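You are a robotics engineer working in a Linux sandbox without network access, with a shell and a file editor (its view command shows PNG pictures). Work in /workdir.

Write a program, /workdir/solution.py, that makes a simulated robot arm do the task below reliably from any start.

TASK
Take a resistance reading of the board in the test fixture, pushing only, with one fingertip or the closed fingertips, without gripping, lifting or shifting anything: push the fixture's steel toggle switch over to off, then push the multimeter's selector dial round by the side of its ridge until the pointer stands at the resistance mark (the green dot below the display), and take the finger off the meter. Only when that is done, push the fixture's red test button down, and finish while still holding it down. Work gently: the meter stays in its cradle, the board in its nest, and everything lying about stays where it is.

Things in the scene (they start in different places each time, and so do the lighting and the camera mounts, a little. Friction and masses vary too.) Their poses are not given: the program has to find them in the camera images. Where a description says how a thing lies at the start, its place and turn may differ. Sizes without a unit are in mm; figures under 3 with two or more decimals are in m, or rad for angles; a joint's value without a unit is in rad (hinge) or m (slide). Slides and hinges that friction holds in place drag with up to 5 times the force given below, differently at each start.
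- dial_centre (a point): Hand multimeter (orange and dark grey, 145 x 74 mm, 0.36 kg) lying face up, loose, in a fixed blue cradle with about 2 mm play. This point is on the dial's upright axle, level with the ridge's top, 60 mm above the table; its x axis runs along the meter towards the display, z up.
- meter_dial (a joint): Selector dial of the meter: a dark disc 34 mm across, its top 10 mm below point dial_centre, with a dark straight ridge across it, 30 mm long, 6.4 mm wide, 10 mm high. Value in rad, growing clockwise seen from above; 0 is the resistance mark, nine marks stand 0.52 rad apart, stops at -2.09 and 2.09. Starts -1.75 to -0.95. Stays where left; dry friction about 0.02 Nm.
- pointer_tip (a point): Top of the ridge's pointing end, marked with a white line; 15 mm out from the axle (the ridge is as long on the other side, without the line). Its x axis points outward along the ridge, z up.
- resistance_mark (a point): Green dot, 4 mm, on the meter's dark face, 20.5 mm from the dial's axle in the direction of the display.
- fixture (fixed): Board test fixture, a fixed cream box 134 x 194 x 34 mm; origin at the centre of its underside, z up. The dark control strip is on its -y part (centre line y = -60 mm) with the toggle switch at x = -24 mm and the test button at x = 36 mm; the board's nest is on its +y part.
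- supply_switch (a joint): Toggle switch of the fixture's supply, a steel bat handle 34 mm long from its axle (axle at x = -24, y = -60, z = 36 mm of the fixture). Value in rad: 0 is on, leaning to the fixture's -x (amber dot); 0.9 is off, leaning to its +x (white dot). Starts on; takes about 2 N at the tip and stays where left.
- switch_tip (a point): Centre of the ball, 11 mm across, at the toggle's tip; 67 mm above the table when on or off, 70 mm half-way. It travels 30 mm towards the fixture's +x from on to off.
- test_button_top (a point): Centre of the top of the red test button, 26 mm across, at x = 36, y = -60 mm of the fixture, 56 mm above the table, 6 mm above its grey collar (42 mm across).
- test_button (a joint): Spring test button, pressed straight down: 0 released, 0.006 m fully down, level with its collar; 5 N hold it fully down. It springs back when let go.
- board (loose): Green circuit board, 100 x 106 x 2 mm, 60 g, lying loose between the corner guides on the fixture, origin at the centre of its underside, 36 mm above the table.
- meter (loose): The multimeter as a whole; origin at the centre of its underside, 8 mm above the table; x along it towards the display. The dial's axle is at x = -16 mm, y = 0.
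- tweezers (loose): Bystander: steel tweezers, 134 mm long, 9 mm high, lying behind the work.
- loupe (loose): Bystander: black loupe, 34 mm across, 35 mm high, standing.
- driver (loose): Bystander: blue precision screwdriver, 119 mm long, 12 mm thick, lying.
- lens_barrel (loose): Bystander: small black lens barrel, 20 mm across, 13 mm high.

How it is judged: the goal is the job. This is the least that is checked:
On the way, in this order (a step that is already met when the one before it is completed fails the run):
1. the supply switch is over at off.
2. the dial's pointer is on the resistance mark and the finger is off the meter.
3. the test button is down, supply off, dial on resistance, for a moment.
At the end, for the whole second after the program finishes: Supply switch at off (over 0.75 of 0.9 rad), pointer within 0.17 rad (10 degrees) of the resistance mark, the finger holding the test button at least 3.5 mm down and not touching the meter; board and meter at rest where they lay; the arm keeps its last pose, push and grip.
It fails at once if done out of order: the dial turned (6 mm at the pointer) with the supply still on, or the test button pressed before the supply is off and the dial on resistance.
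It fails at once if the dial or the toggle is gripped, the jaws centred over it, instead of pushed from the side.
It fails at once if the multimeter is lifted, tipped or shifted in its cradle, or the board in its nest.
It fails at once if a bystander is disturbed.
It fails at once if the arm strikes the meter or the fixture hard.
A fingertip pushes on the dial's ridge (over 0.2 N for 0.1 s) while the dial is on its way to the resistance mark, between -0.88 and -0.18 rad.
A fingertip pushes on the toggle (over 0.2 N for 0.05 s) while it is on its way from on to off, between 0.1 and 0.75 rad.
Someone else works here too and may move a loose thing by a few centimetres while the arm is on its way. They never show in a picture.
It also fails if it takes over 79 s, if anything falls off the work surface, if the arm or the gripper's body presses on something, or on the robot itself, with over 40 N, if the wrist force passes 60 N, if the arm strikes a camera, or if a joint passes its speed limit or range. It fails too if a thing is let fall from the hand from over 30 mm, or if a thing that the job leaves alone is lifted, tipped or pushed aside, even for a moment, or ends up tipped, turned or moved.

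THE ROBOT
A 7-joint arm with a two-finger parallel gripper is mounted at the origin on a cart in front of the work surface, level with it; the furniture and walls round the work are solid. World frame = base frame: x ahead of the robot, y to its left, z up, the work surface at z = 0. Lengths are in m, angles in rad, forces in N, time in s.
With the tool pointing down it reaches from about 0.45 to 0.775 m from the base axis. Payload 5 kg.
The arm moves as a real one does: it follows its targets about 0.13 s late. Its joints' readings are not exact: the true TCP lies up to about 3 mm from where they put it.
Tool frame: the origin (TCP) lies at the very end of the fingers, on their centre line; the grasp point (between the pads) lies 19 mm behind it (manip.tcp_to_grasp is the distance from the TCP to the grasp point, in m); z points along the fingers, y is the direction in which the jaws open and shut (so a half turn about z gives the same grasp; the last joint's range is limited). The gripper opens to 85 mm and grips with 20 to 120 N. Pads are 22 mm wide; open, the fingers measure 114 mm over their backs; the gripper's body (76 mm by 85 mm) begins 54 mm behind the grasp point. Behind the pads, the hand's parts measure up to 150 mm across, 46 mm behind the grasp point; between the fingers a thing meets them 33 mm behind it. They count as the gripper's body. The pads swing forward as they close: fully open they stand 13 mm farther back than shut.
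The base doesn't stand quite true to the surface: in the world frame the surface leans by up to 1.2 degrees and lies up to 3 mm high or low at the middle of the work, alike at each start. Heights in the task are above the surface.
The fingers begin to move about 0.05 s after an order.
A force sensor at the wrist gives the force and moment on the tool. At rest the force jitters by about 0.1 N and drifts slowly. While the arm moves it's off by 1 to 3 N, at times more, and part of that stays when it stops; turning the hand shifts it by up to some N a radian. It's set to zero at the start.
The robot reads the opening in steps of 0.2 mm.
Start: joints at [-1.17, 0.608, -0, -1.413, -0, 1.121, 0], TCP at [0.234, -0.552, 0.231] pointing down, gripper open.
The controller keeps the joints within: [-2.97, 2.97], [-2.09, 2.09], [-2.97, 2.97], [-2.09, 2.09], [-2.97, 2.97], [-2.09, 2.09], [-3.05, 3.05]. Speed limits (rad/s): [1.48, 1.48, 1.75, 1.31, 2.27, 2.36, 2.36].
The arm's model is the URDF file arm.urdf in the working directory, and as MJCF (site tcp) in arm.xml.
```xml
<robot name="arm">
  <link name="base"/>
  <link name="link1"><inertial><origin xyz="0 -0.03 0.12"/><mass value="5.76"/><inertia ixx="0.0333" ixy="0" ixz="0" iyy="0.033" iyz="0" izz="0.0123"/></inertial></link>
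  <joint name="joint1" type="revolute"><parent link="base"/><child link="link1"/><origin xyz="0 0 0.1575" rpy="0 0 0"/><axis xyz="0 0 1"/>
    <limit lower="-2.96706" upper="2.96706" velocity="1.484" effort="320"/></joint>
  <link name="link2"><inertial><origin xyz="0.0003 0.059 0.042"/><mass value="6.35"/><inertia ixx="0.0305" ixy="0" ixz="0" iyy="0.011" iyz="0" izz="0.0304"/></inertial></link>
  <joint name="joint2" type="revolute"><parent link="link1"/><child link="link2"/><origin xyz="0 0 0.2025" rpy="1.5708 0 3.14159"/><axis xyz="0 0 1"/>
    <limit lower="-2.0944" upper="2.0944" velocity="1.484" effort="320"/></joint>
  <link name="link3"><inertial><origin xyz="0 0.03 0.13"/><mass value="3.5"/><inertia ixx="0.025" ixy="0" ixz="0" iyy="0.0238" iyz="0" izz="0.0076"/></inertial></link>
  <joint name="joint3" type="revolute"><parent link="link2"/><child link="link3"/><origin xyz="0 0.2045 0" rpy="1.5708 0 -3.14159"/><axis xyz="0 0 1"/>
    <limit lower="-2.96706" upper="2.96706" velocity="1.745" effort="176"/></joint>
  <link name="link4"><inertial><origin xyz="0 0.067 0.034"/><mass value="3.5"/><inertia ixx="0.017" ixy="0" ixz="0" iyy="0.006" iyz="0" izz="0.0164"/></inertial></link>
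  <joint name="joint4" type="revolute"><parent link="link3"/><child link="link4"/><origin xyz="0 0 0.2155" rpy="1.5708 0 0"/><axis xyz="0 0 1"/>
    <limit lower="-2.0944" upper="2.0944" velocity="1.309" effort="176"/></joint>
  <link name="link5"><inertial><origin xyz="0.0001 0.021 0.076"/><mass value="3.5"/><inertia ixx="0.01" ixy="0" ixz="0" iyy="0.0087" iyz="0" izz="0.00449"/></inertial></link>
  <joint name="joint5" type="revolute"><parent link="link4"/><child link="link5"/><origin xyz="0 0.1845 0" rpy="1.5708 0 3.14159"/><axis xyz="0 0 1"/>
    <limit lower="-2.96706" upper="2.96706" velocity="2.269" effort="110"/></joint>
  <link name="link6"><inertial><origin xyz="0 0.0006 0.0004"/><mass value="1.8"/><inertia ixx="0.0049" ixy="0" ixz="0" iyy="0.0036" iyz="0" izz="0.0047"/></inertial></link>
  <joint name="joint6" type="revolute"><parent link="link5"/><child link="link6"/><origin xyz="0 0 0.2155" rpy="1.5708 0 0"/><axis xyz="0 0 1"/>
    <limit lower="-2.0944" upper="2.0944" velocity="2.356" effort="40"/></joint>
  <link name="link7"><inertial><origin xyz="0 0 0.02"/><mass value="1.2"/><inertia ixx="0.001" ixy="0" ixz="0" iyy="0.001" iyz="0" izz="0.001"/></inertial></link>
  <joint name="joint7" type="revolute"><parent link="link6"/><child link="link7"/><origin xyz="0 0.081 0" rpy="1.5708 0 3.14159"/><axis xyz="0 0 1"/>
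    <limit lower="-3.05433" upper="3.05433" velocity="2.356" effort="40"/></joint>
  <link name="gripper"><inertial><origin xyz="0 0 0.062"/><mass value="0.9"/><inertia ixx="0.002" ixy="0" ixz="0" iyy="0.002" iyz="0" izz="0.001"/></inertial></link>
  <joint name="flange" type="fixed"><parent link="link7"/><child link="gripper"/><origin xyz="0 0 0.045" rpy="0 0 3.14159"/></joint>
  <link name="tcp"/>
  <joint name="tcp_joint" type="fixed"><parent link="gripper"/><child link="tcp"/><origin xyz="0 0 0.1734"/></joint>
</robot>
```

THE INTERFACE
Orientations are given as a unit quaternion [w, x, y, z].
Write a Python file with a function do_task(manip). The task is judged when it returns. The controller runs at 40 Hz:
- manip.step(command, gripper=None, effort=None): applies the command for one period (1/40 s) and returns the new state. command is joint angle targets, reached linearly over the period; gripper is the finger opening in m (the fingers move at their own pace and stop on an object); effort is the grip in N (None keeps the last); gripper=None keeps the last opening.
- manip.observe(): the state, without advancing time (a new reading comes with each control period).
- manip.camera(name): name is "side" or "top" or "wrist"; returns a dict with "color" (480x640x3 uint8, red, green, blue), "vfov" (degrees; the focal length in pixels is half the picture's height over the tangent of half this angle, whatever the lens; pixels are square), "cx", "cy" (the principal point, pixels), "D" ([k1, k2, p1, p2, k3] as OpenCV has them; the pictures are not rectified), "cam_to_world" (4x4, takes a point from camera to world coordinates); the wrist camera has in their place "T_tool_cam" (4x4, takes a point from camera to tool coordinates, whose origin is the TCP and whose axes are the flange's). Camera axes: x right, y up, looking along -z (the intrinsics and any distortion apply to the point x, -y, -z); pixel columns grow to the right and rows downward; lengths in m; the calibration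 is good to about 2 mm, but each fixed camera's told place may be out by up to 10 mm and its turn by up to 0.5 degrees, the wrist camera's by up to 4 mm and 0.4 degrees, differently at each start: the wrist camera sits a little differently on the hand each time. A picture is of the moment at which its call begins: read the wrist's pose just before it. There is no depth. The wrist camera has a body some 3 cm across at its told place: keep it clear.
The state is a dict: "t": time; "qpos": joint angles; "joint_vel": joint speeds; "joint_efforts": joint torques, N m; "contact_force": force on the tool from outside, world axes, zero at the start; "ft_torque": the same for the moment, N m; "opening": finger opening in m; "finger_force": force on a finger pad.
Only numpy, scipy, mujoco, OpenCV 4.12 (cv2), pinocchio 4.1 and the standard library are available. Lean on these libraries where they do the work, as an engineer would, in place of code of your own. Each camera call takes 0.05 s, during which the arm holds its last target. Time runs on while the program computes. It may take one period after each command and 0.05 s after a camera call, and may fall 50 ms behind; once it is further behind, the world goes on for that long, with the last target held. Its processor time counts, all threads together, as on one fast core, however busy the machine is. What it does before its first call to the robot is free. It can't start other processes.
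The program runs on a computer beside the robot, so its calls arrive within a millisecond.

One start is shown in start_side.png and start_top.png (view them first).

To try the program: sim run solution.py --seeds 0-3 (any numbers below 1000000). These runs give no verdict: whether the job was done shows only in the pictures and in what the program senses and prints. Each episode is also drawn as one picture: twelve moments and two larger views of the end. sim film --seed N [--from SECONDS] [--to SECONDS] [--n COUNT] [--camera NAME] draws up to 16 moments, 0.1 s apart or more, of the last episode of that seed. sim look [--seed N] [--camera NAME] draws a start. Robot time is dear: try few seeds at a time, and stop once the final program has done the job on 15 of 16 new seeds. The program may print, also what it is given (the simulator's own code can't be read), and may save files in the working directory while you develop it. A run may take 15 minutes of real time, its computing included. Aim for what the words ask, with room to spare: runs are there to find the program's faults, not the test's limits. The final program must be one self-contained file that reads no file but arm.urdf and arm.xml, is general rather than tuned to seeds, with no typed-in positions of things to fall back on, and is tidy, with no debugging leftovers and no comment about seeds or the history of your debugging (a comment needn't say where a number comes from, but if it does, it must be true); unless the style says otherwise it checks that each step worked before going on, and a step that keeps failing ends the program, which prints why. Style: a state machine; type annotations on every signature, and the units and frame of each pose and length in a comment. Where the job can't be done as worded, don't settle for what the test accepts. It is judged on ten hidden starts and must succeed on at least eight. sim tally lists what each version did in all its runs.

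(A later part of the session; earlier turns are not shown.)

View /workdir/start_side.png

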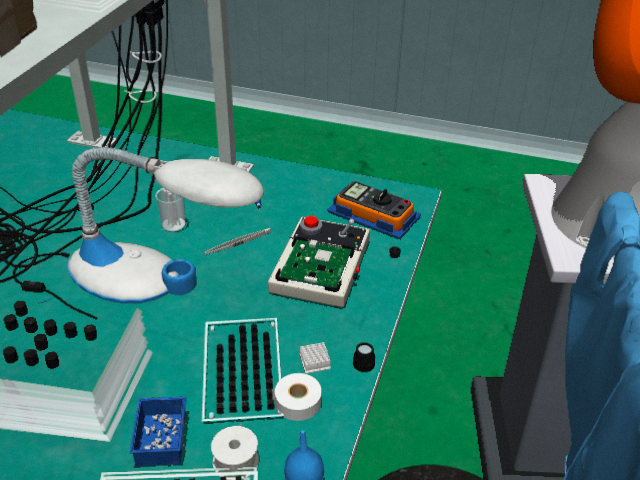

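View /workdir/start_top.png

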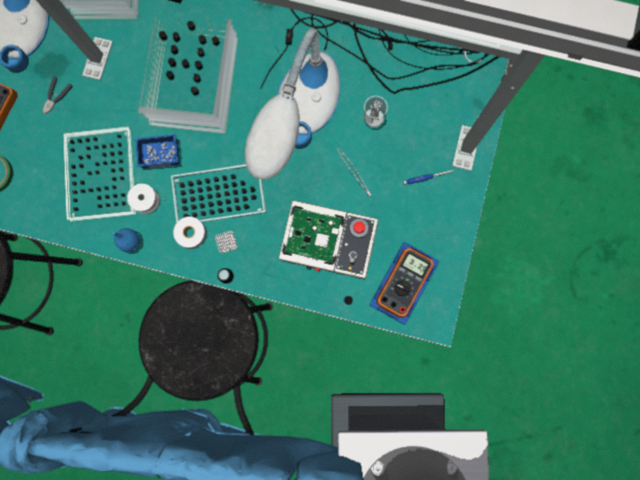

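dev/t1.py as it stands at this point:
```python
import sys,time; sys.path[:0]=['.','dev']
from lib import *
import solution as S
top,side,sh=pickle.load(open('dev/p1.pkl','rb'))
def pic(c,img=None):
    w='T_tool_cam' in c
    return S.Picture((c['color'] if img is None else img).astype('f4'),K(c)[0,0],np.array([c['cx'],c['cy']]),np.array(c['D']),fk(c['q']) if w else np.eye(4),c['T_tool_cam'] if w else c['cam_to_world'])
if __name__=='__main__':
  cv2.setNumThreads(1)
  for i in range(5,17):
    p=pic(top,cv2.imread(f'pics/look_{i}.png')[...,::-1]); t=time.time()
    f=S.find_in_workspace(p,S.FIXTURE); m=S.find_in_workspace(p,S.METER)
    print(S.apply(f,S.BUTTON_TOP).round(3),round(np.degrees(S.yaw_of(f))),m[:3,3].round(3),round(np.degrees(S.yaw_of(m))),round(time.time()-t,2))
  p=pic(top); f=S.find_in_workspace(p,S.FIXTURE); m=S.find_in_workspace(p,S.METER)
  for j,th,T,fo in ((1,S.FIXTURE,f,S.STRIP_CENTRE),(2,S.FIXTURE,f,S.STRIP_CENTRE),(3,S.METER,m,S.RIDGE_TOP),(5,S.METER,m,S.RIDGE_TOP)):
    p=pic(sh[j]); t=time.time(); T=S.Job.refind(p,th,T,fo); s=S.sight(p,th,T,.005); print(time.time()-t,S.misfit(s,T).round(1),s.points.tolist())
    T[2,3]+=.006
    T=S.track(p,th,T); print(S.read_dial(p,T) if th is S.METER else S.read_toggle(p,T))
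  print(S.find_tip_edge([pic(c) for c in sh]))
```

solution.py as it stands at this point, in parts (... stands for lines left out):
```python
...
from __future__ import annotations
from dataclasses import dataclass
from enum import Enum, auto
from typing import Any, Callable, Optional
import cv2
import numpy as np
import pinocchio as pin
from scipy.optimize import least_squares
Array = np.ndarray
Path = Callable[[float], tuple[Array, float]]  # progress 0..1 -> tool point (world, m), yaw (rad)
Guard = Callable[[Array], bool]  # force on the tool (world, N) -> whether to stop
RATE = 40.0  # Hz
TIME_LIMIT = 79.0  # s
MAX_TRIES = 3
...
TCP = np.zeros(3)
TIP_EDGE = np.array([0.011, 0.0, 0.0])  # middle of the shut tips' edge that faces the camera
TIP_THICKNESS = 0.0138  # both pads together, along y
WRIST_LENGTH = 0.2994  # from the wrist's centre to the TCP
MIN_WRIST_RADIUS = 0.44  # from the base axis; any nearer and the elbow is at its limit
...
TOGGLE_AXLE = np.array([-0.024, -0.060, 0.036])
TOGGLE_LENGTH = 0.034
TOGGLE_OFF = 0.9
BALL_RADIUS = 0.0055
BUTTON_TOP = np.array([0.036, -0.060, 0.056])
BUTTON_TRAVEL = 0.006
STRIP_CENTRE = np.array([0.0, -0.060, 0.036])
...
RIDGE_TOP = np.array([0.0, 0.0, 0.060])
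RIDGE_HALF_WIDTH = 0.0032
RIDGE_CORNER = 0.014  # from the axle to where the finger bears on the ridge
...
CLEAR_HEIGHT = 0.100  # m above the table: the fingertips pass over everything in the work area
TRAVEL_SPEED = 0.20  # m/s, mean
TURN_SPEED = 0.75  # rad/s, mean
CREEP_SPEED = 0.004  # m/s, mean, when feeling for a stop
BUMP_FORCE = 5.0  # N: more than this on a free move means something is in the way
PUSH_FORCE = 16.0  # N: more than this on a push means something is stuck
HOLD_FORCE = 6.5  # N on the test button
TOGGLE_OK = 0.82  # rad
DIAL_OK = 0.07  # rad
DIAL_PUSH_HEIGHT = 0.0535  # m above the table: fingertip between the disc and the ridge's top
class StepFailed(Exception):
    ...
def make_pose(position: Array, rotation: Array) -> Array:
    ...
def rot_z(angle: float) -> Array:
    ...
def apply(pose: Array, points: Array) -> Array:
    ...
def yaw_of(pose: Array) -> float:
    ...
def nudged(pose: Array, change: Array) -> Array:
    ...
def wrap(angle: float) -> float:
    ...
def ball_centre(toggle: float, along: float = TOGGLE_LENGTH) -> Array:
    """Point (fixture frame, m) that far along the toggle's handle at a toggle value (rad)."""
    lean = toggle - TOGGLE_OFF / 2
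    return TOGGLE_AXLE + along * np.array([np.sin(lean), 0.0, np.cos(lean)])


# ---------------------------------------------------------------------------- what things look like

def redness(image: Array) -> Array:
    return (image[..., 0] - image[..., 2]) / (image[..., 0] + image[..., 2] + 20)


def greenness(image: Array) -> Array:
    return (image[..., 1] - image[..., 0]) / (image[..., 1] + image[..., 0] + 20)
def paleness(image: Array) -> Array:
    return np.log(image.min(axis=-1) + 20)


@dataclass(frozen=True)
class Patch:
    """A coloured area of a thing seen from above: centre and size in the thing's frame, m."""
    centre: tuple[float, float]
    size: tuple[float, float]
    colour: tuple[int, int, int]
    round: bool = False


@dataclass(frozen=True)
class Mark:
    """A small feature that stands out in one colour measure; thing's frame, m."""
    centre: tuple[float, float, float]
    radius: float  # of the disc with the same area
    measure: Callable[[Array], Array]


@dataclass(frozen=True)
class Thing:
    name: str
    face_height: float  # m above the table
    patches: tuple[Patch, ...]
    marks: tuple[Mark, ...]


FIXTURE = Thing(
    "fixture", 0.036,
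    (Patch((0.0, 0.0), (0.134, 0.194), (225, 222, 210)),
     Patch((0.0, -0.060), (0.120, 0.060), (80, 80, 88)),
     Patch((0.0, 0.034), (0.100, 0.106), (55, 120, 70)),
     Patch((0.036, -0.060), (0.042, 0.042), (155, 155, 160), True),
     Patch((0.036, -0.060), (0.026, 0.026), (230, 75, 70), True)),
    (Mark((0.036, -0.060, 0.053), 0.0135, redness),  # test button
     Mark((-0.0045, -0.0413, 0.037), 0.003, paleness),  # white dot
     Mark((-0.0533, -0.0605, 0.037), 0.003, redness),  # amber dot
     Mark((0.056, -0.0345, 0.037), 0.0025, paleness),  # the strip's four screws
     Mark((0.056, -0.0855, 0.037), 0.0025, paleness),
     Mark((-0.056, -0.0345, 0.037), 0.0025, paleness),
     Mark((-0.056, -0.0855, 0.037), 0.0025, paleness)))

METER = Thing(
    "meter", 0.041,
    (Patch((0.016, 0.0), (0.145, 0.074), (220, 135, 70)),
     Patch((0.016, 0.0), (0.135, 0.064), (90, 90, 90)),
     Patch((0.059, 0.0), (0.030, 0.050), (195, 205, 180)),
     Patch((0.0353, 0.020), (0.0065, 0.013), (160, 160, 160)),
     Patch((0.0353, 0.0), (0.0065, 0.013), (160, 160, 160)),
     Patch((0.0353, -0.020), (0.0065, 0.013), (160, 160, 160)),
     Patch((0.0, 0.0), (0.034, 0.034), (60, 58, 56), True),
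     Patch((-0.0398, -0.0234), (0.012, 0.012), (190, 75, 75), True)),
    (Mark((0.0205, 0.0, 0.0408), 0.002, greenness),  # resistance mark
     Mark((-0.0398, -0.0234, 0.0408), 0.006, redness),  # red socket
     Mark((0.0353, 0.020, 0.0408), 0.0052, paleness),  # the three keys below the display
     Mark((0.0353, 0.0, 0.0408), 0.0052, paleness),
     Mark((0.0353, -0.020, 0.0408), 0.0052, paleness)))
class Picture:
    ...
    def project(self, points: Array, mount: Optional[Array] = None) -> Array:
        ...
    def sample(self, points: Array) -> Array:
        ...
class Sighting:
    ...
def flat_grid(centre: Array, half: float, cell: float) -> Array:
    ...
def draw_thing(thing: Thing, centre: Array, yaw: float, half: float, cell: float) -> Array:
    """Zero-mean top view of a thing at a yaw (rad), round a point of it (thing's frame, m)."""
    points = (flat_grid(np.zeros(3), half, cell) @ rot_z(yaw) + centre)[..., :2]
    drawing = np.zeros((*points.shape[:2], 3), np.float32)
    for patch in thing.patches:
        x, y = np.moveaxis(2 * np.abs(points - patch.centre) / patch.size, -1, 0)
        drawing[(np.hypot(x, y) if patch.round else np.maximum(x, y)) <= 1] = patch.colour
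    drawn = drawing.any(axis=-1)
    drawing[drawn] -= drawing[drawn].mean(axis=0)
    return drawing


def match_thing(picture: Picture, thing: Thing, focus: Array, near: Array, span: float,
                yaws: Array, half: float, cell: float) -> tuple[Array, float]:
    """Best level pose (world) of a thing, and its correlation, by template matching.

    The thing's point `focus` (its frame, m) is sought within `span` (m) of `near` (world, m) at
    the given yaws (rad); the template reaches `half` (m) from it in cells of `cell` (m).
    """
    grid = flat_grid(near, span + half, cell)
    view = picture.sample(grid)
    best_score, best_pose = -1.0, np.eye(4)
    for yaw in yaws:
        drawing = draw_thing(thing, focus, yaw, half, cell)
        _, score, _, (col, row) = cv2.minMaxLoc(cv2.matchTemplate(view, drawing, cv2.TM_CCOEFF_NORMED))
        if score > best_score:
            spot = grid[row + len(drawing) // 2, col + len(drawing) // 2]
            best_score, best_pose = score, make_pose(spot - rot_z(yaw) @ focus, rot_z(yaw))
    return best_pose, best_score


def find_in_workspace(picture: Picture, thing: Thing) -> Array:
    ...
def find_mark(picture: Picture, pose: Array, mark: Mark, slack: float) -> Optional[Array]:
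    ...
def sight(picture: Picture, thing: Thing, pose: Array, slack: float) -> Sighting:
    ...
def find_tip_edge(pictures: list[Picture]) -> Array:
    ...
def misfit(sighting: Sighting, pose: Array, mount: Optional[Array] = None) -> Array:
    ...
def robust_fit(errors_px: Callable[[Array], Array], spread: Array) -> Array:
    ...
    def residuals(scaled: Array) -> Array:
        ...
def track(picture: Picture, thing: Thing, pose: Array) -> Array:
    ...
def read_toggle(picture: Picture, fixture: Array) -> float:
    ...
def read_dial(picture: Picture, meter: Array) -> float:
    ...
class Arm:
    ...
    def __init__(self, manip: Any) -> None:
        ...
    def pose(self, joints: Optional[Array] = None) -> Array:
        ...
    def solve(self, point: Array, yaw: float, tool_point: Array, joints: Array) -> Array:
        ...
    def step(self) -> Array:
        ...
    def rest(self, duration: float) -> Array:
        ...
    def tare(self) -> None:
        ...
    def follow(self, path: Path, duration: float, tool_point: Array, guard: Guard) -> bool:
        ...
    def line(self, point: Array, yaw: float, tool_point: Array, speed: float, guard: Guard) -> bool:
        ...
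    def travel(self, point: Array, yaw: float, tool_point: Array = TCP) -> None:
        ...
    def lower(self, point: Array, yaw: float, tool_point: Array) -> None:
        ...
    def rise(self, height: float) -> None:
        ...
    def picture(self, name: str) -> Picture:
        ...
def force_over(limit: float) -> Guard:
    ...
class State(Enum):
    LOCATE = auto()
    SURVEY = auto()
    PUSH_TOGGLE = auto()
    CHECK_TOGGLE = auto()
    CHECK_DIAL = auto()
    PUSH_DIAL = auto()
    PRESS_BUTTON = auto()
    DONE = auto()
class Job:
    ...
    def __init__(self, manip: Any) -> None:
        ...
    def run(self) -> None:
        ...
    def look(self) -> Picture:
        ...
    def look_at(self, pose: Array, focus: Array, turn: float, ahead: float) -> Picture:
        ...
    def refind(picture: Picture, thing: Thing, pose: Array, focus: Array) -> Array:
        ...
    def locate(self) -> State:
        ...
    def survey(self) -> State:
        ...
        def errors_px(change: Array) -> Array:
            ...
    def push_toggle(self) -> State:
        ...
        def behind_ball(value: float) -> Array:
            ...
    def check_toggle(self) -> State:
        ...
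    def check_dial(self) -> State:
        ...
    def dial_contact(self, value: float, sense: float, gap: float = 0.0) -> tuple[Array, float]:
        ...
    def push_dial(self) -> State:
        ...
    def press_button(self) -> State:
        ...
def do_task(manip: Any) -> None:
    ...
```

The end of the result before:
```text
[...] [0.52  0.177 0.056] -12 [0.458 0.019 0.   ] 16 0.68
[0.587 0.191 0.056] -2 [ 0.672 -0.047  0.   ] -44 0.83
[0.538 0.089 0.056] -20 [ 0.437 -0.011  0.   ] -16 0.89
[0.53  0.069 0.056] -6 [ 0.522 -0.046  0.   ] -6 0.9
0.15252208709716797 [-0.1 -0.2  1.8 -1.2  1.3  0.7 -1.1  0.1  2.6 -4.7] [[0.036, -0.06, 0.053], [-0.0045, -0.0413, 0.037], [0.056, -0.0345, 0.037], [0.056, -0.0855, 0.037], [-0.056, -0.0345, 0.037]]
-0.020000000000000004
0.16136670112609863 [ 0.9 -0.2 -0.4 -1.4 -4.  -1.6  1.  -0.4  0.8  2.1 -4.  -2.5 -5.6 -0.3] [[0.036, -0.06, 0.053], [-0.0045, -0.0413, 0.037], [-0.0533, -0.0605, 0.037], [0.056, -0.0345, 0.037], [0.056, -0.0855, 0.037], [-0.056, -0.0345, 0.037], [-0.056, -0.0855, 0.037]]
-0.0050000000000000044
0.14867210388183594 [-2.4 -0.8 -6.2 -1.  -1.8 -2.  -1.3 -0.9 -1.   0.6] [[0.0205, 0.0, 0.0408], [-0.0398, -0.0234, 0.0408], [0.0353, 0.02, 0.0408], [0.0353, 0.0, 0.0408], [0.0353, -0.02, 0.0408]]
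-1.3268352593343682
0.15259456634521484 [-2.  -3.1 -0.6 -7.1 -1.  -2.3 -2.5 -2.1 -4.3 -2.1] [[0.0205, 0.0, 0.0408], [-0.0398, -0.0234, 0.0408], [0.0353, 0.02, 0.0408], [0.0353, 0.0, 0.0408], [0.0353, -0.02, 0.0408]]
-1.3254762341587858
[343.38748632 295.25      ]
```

```bash
cd /workdir; python - <<'E'
s=open('solution.py').read()
s=s.replace('''    (Patch((0.016, 0.0), (0.145, 0.074), (220, 135, 70)),
''','''    (Patch((0.016, 0.0), (0.160, 0.088), (65, 105, 175)),
     Patch((0.016, 0.0), (0.145, 0.074), (220, 135, 70)),
''')
s=s.replace('''    points = (flat_grid(np.zeros(3), half, cell) @ rot_z(yaw) + centre)[..., :2]
    drawing = np.zeros((*points.shape[:2], 3), np.float32)
    for patch in thing.patches:
        x, y = np.moveaxis(2 * np.abs(points - patch.centre) / patch.size, -1, 0)
        drawing[(np.hypot(x, y) if patch.round else np.maximum(x, y)) <= 1] = patch.colour
    drawn = drawing.any(axis=-1)
    drawing[drawn] -= drawing[drawn].mean(axis=0)
    return drawing
''','''    points = (flat_grid(np.zeros(3), half, cell) @ rot_z(yaw) + centre)[..., :2].astype(np.float32)
    drawing = np.zeros((*points.shape[:2], 4), np.float32)  # colour and coverage
    for patch in thing.patches:
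        x, y = np.moveaxis(np.abs(points - patch.centre), -1, 0)
        width, height = np.array(patch.size) / 2
        outside = np.hypot(x, y) - width if patch.round else np.maximum(x - width, y - height)
        drawing += np.clip(0.5 - outside / (1.5 * cell), 0, 1)[..., None] * ((*patch.colour, 1) - drawing)
    colour, cover = drawing[..., :3], drawing[..., 3:]
    return colour - cover * colour.sum(axis=(0, 1)) / cover.sum()
''')
s=s.replace('''    view = picture.sample(grid)
''','''    view = cv2.transform(cv2.GaussianBlur(picture.sample(grid), (0, 0), 0.6), COLOUR_AXES)
''')
s=s.replace("drawing = draw_thing(thing, focus, yaw, half, cell)","drawing = cv2.transform(draw_thing(thing, focus, yaw, half, cell), COLOUR_AXES)")
s=s.replace('''def redness(''','''COLOUR_AXES = np.array([[0.3, 0.3, 0.3], [0.7, -0.7, 0.0], [1.0, 0.0, -1.0]])  # RGB -> what is matched


def redness(''')
open('solution.py','w').write(s)
E
for s in $(seq 13 40); do sim look --seed $s --camera top >/dev/null; done; ls pics | wc -l
cat > dev/t2.py <<'E'
from t1 import *
cv2.setNumThreads(1)
f0=S.match_thing; sc=[]
def w(*a):
    r=f0(*a); sc.append(round(r[1],2)); return r
S.match_thing=w
ims=[]
for i in range(5,45):
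    im=cv2.imread(f'pics/look_{i}.png'); p=pic(top,im[...,::-1]); t=time.time(); sc.clear()
    f=S.find_in_workspace(p,S.FIXTURE); m=S.find_in_workspace(p,S.METER)
    print(i-4,S.apply(f,S.BUTTON_TOP).round(3),round(np.degrees(S.yaw_of(f))),m[:3,3].round(3),round(np.degrees(S.yaw_of(m))),round(time.time()-t,2),sc)
    for T,a,b in ((f,S.BUTTON_TOP,S.TOGGLE_AXLE),(m,[0,0,.05],[.06,0,.04])):
        u=p.project(S.apply(T,np.array([a,b]))).round().astype(int); cv2.line(im,tuple(u[0]),tuple(u[1]),(0,255,255))
    ims.append(im[150:350,240:470])
cv2.imwrite('dev/m.png',np.vstack([np.hstack(ims[i:i+8]) for i in range(0,40,8)]))
E
python dev/t2.py; python dev/t1.py | tail -9
```

View /workdir/dev/m.png

```text
46
1 [0.489 0.097 0.056] -18 [ 0.526 -0.045  0.   ] 0 0.9 [0.5, 0.53, 0.47, 0.49]
2 [0.556 0.082 0.056] -28 [0.428 0.008 0.   ] -28 0.83 [0.43, 0.47, 0.47, 0.44]
3 [0.564 0.161 0.056] 8 [0.544 0.021 0.   ] -4 0.92 [0.43, 0.48, 0.52, 0.47]
4 [0.542 0.181 0.056] -4 [ 0.494 -0.022  0.   ] 8 0.97 [0.45, 0.48, 0.49, 0.48]
5 [0.565 0.15  0.056] -8 [0.456 0.004 0.   ] 16 0.99 [0.39, 0.44, 0.44, 0.43]
6 [0.562 0.085 0.056] -10 [ 0.554 -0.066  0.   ] -14 0.66 [0.42, 0.45, 0.48, 0.44]
7 [0.529 0.174 0.056] -18 [ 0.465 -0.014  0.   ] -16 0.87 [0.46, 0.51, 0.48, 0.5]
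8 [0.555 0.11  0.056] -14 [ 0.482 -0.047  0.   ] -18 0.79 [0.43, 0.47, 0.47, 0.45]
9 [0.52  0.176 0.056] -12 [0.46  0.021 0.   ] 16 0.95 [0.42, 0.46, 0.47, 0.46]
10 [0.587 0.191 0.056] -2 [0.509 0.016 0.   ] 8 0.86 [0.43, 0.46, 0.46, 0.43]
11 [0.538 0.088 0.056] -20 [ 0.437 -0.009  0.   ] -16 0.9 [0.48, 0.51, 0.46, 0.49]
12 [0.53  0.067 0.056] -6 [ 0.524 -0.043  0.   ] -8 0.92 [0.42, 0.44, 0.45, 0.42]
13 [0.535 0.109 0.056] -12 [ 0.464 -0.017  0.   ] -30 0.93 [0.49, 0.51, 0.51, 0.51]
14 [0.534 0.189 0.056] 8 [0.479 0.047 0.   ] 2 0.84 [0.43, 0.49, 0.48, 0.47]
15 [0.584 0.161 0.056] -4 [ 0.478 -0.013  0.   ] -20 0.93 [0.42, 0.46, 0.47, 0.49]
16 [0.481 0.058 0.056] -34 [ 0.579 -0.054  0.   ] -10 0.91 [0.43, 0.47, 0.46, 0.43]
17 [0.586 0.1   0.056] -32 [ 0.448 -0.024  0.   ] 16 0.81 [0.46, 0.52, 0.47, 0.5]
18 [0.555 0.141 0.056] 2 [0.454 0.031 0.   ] -10 0.72 [0.43, 0.47, 0.46, 0.43]
19 [0.575 0.177 0.056] -6 [0.496 0.026 0.   ] -12 0.77 [0.45, 0.46, 0.46, 0.43]
20 [0.498 0.186 0.056] -24 [0.434 0.008 0.   ] -10 0.68 [0.41, 0.46, 0.42, 0.38]
21 [0.509 0.186 0.056] -8 [0.476 0.036 0.   ] -30 0.7 [0.4, 0.47, 0.45, 0.44]
22 [0.569 0.131 0.056] 6 [ 0.42  -0.022  0.   ] 24 0.7 [0.42, 0.45, 0.46, 0.44]
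23 [0.481 0.098 0.056] -24 [ 0.486 -0.026  0.   ] 2 0.69 [0.42, 0.49, 0.45, 0.43]
24 [0.595 0.156 0.056] 2 [ 0.577 -0.102  0.   ] -18 0.73 [0.41, 0.45, 0.48, 0.5]
25 [0.532 0.082 0.056] -36 [ 0.484 -0.038  0.   ] -6 0.7 [0.44, 0.48, 0.48, 0.45]
26 [0.557 0.148 0.056] -8 [0.424 0.006 0.   ] 8 0.75 [0.44, 0.48, 0.47, 0.46]
27 [0.489 0.077 0.056] -28 [ 0.511 -0.049  0.   ] -10 0.73 [0.45, 0.48, 0.45, 0.42]
28 [0.554 0.14  0.056] 14 [ 0.529 -0.025  0.   ] -28 0.73 [0.45, 0.49, 0.5, 0.47]
29 [0.568 0.157 0.056] 12 [ 0.405 -0.025  0.   ] -20 0.86 [0.47, 0.49, 0.51, 0.48]
30 [0.545 0.12  0.056] -16 [ 0.432 -0.031  0.   ] 2 0.92 [0.4, 0.46, 0.46, 0.44]
31 [0.535 0.171 0.056] -4 [0.51 0.01 0.  ] 24 0.91 [0.43, 0.46, 0.46, 0.43]
32 [0.548 0.118 0.056] 4 [ 0.504 -0.055  0.   ] -12 0.94 [0.43, 0.45, 0.47, 0.45]
33 [0.515 0.06  0.056] -6 [ 0.516 -0.093  0.   ] -8 0.93 [0.44, 0.46, 0.47, 0.47]
34 [0.599 0.177 0.056] 0 [0.452 0.039 0.   ] -6 0.93 [0.43, 0.5, 0.5, 0.48]
35 [0.583 0.176 0.056] 2 [0.512 0.003 0.   ] -2 0.88 [0.46, 0.5, 0.46, 0.45]
36 [0.516 0.137 0.056] 0 [ 0.434 -0.052  0.   ] -20 0.96 [0.44, 0.49, 0.49, 0.48]
37 [0.556 0.093 0.056] -38 [ 0.523 -0.058  0.   ] -20 0.93 [0.45, 0.48, 0.48, 0.45]
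38 [0.543 0.16  0.056] 4 [0.469 0.006 0.   ] 26 0.87 [0.46, 0.49, 0.47, 0.51]
39 [0.511 0.113 0.056] -24 [ 0.535 -0.081  0.   ] -22 0.85 [0.41, 0.48, 0.51, 0.48]
40 [0.576 0.145 0.056] 10 [ 0.499 -0.032  0.   ] -28 0.91 [0.46, 0.5, 0.5, 0.5]
0.1373152732849121 [-0.1 -0.2  1.8 -1.2  1.3  0.7 -1.1  0.1  2.6 -4.7] [[0.036, -0.06, 0.053], [-0.0045, -0.0413, 0.037], [0.056, -0.0345, 0.037], [0.056, -0.0855, 0.037], [-0.056, -0.0345, 0.037]]
-0.020000000000000004
0.13762307167053223 [-1.7  3.6 -1.4  0.4 -5.  -2.2 -0.2  4.3 -3.1  6.7 -3.8 -2.8 -7.7 -1.4] [[0.036, -0.06, 0.053], [-0.0045, -0.0413, 0.037], [-0.0533, -0.0605, 0.037], [0.056, -0.0345, 0.037], [0.056, -0.0855, 0.037], [-0.056, -0.0345, 0.037], [-0.056, -0.0855, 0.037]]
-4.625929269271485e-18
0.16422295570373535 [-2.3 -1.2 -6.9 -3.7 -1.1 -1.9 -1.3 -0.7 -1.7  0.8] [[0.0205, 0.0, 0.0408], [-0.0398, -0.0234, 0.0408], [0.0353, 0.02, 0.0408], [0.0353, 0.0, 0.0408], [0.0353, -0.02, 0.0408]]
-1.3252978636121706
0.15851044654846191 [-3.3 -5.3 -2.6 -4.2 -4.  -4.3 -5.8 -4.8] [[0.0205, 0.0, 0.0408], [0.0353, 0.02, 0.0408], [0.0353, 0.0, 0.0408], [0.0353, -0.02, 0.0408]]
-1.325581602862391
[343.38748632 295.25      ]
```

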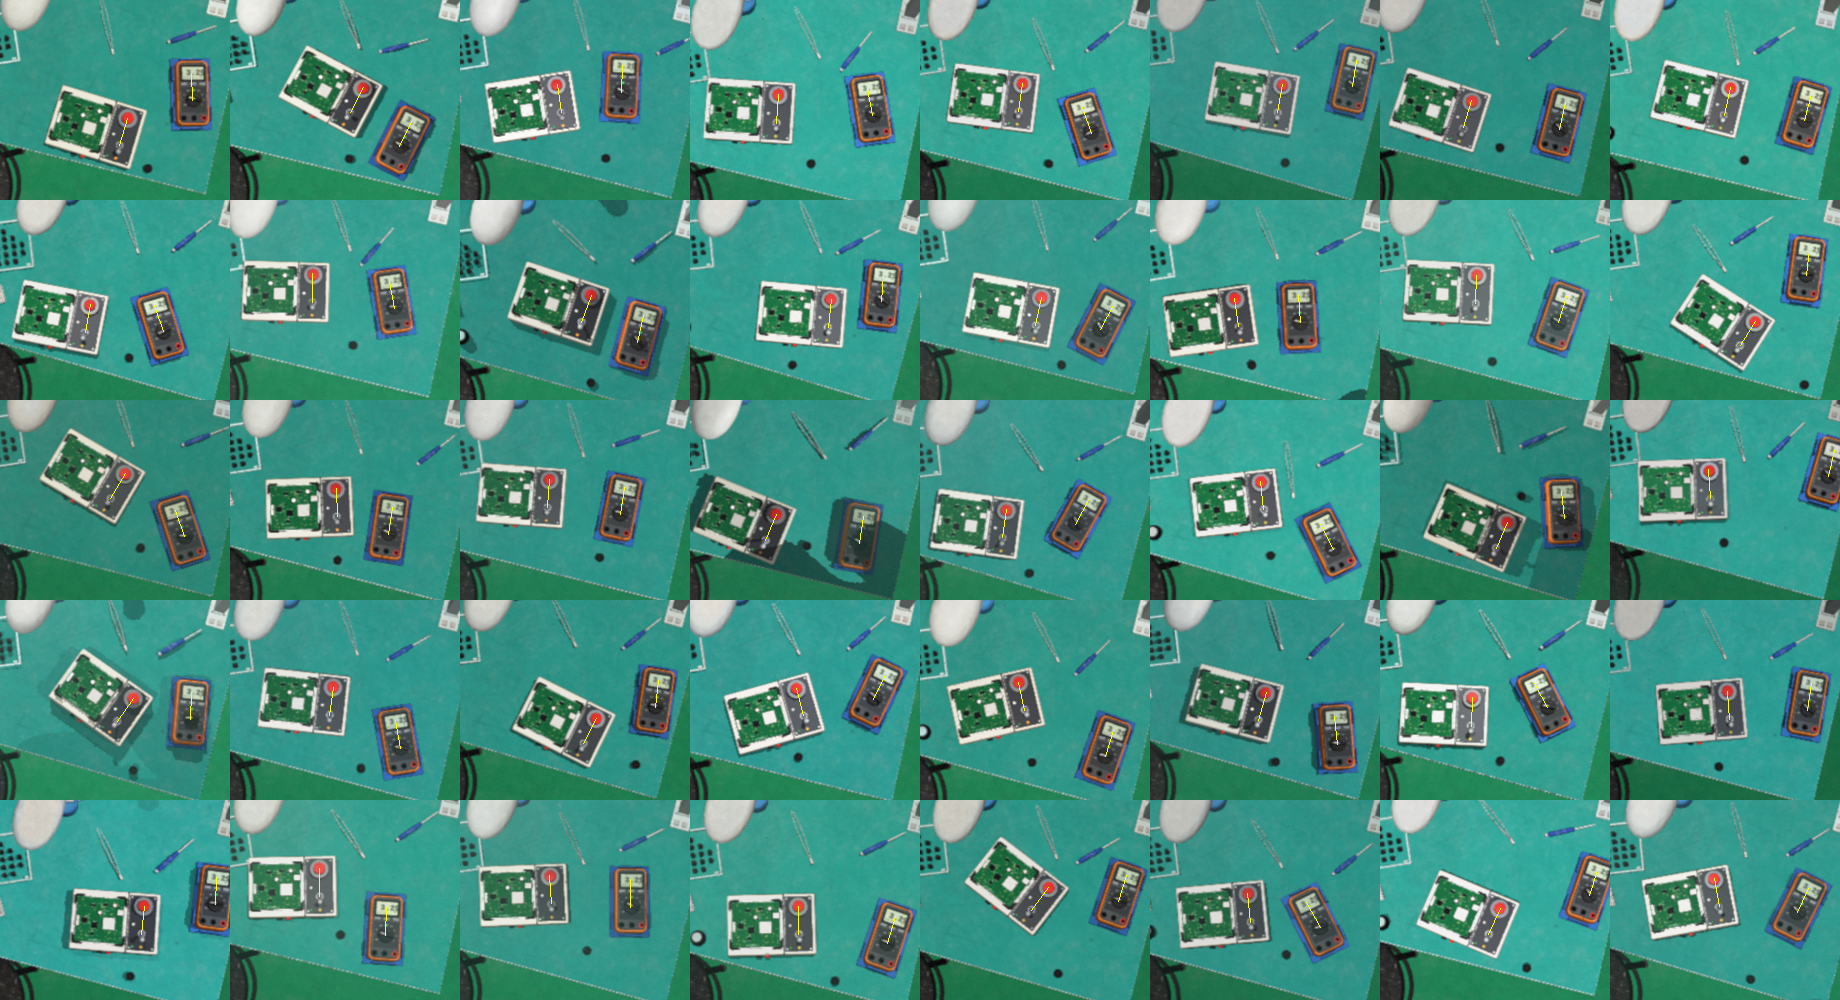

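```bash
cd /workdir; cat > dev/run.sh <<'E'
cd /workdir; cat solution.py dev/wrap.py > dev/dbg.py; sim run dev/dbg.py --seeds $1
E
bash dev/run.sh 1
```

```text
seed 1: ran (62.38 s, 0.46 s of it while the program computed)
  peaks (forces smoothed over 0.04 s; joint_speed as a share of its limit): {'wrist_N': 16.8, 'joint_speed': 0.5}
  printed:
      [0.3] match_thing fixture 0.53
      [0.3] match_thing meter 0.49
      [5.6] match_thing meter 0.55
      [5.6] sight meter 5
      [7.0] match_thing fixture 0.48
      [7.0] sight fixture 7
      [9.5] match_thing fixture 0.50
      [9.5] sight fixture 6
      [9.5] find_tip_edge [343.3 295.2]
      [9.5] robust_fit err 0.18/0.92 mount [ 3.3  1.5  4.2 -0.3 -1.2 -0.3]
      fix [480.3 152.    1.1] yaw -17.9 tilt [ 0.9 -0. ] meter [535.6 -60.5   1.7] yaw -1.4 tilt [-0.1  0.1]
    PUSH_TOGGLE failed: the toggle is stuck.
      [16.6] sight fixture 7
      [16.6] track fixture [480.2 151.8   1.1] yaw -17.9 tilt [ 0.9 -0. ]
    Toggle at 0.20 rad.
      [28.3] sight fixture 6
      [28.3] track fixture [480.1 151.9   1.2] yaw -17.9 tilt [0.9 0. ]
    Toggle at 0.88 rad.
      [29.7] match_thing meter 0.45
      [29.7] sight meter 4
      [29.7] track meter [535.5 -61.    1.8] yaw -0.5 tilt [-0.1  0.1]
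      [29.7] read_dial -1.307
    Dial at -1.31 rad.
      [31.8] sight meter 5
      [31.8] track meter [535.6 -60.6   1.8] yaw -1.5 tilt [-0.   0.1]
      [31.8] read_dial -1.325
      [38.6] sight meter 5
      [38.6] track meter [537.4 -62.7   1.8] yaw -1.5 tilt [-0.   0.1]
      [38.6] read_dial -0.503
      [40.2] sight meter 5
      [40.2] track meter [537.3 -62.6   1.9] yaw -1.3 tilt [-0.   0.1]
      [40.2] read_dial -0.284
      [41.9] sight meter 3
      [41.9] track meter [535.8 -62.5   1.9] yaw -1.5 tilt [-0.   0.1]
      [41.9] read_dial 0.041
      [44.1] match_thing meter 0.45
      [44.1] sight meter 4
      [44.1] track meter [535.8 -62.9   1.8] yaw -0.6 tilt [-0.   0.1]
      [44.1] read_dial 0.060
    Dial at 0.06 rad.
      [45.3] sight fixture 7
      [45.3] track fixture [480.3 151.9   1.1] yaw -18.0 tilt [0.9 0. ]
    Button held 0.4 mm down with 3.8 N.
    PRESS_BUTTON failed: the button is not down.
      [50.8] sight fixture 7
      [50.8] track fixture [480.3 151.9   1. ] yaw -18.0 tilt [0.9 0. ]
    Button held 0.4 mm down with 3.9 N.
    PRESS_BUTTON failed: the button is not down.
      [56.3] sight fixture 7
      [56.3] track fixture [480.3 151.9   1. ] yaw -18.0 tilt [0.8 0.1]
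    Button held 0.4 mm down with 4.0 N.
    PRESS_BUTTON failed: the button is not down.
    Giving up: PRESS_BUTTON has not worked in 3 tries.
    log 54413
seed 1 drawn, picture: /workdir/pics/film_3_1.png
1 run
```

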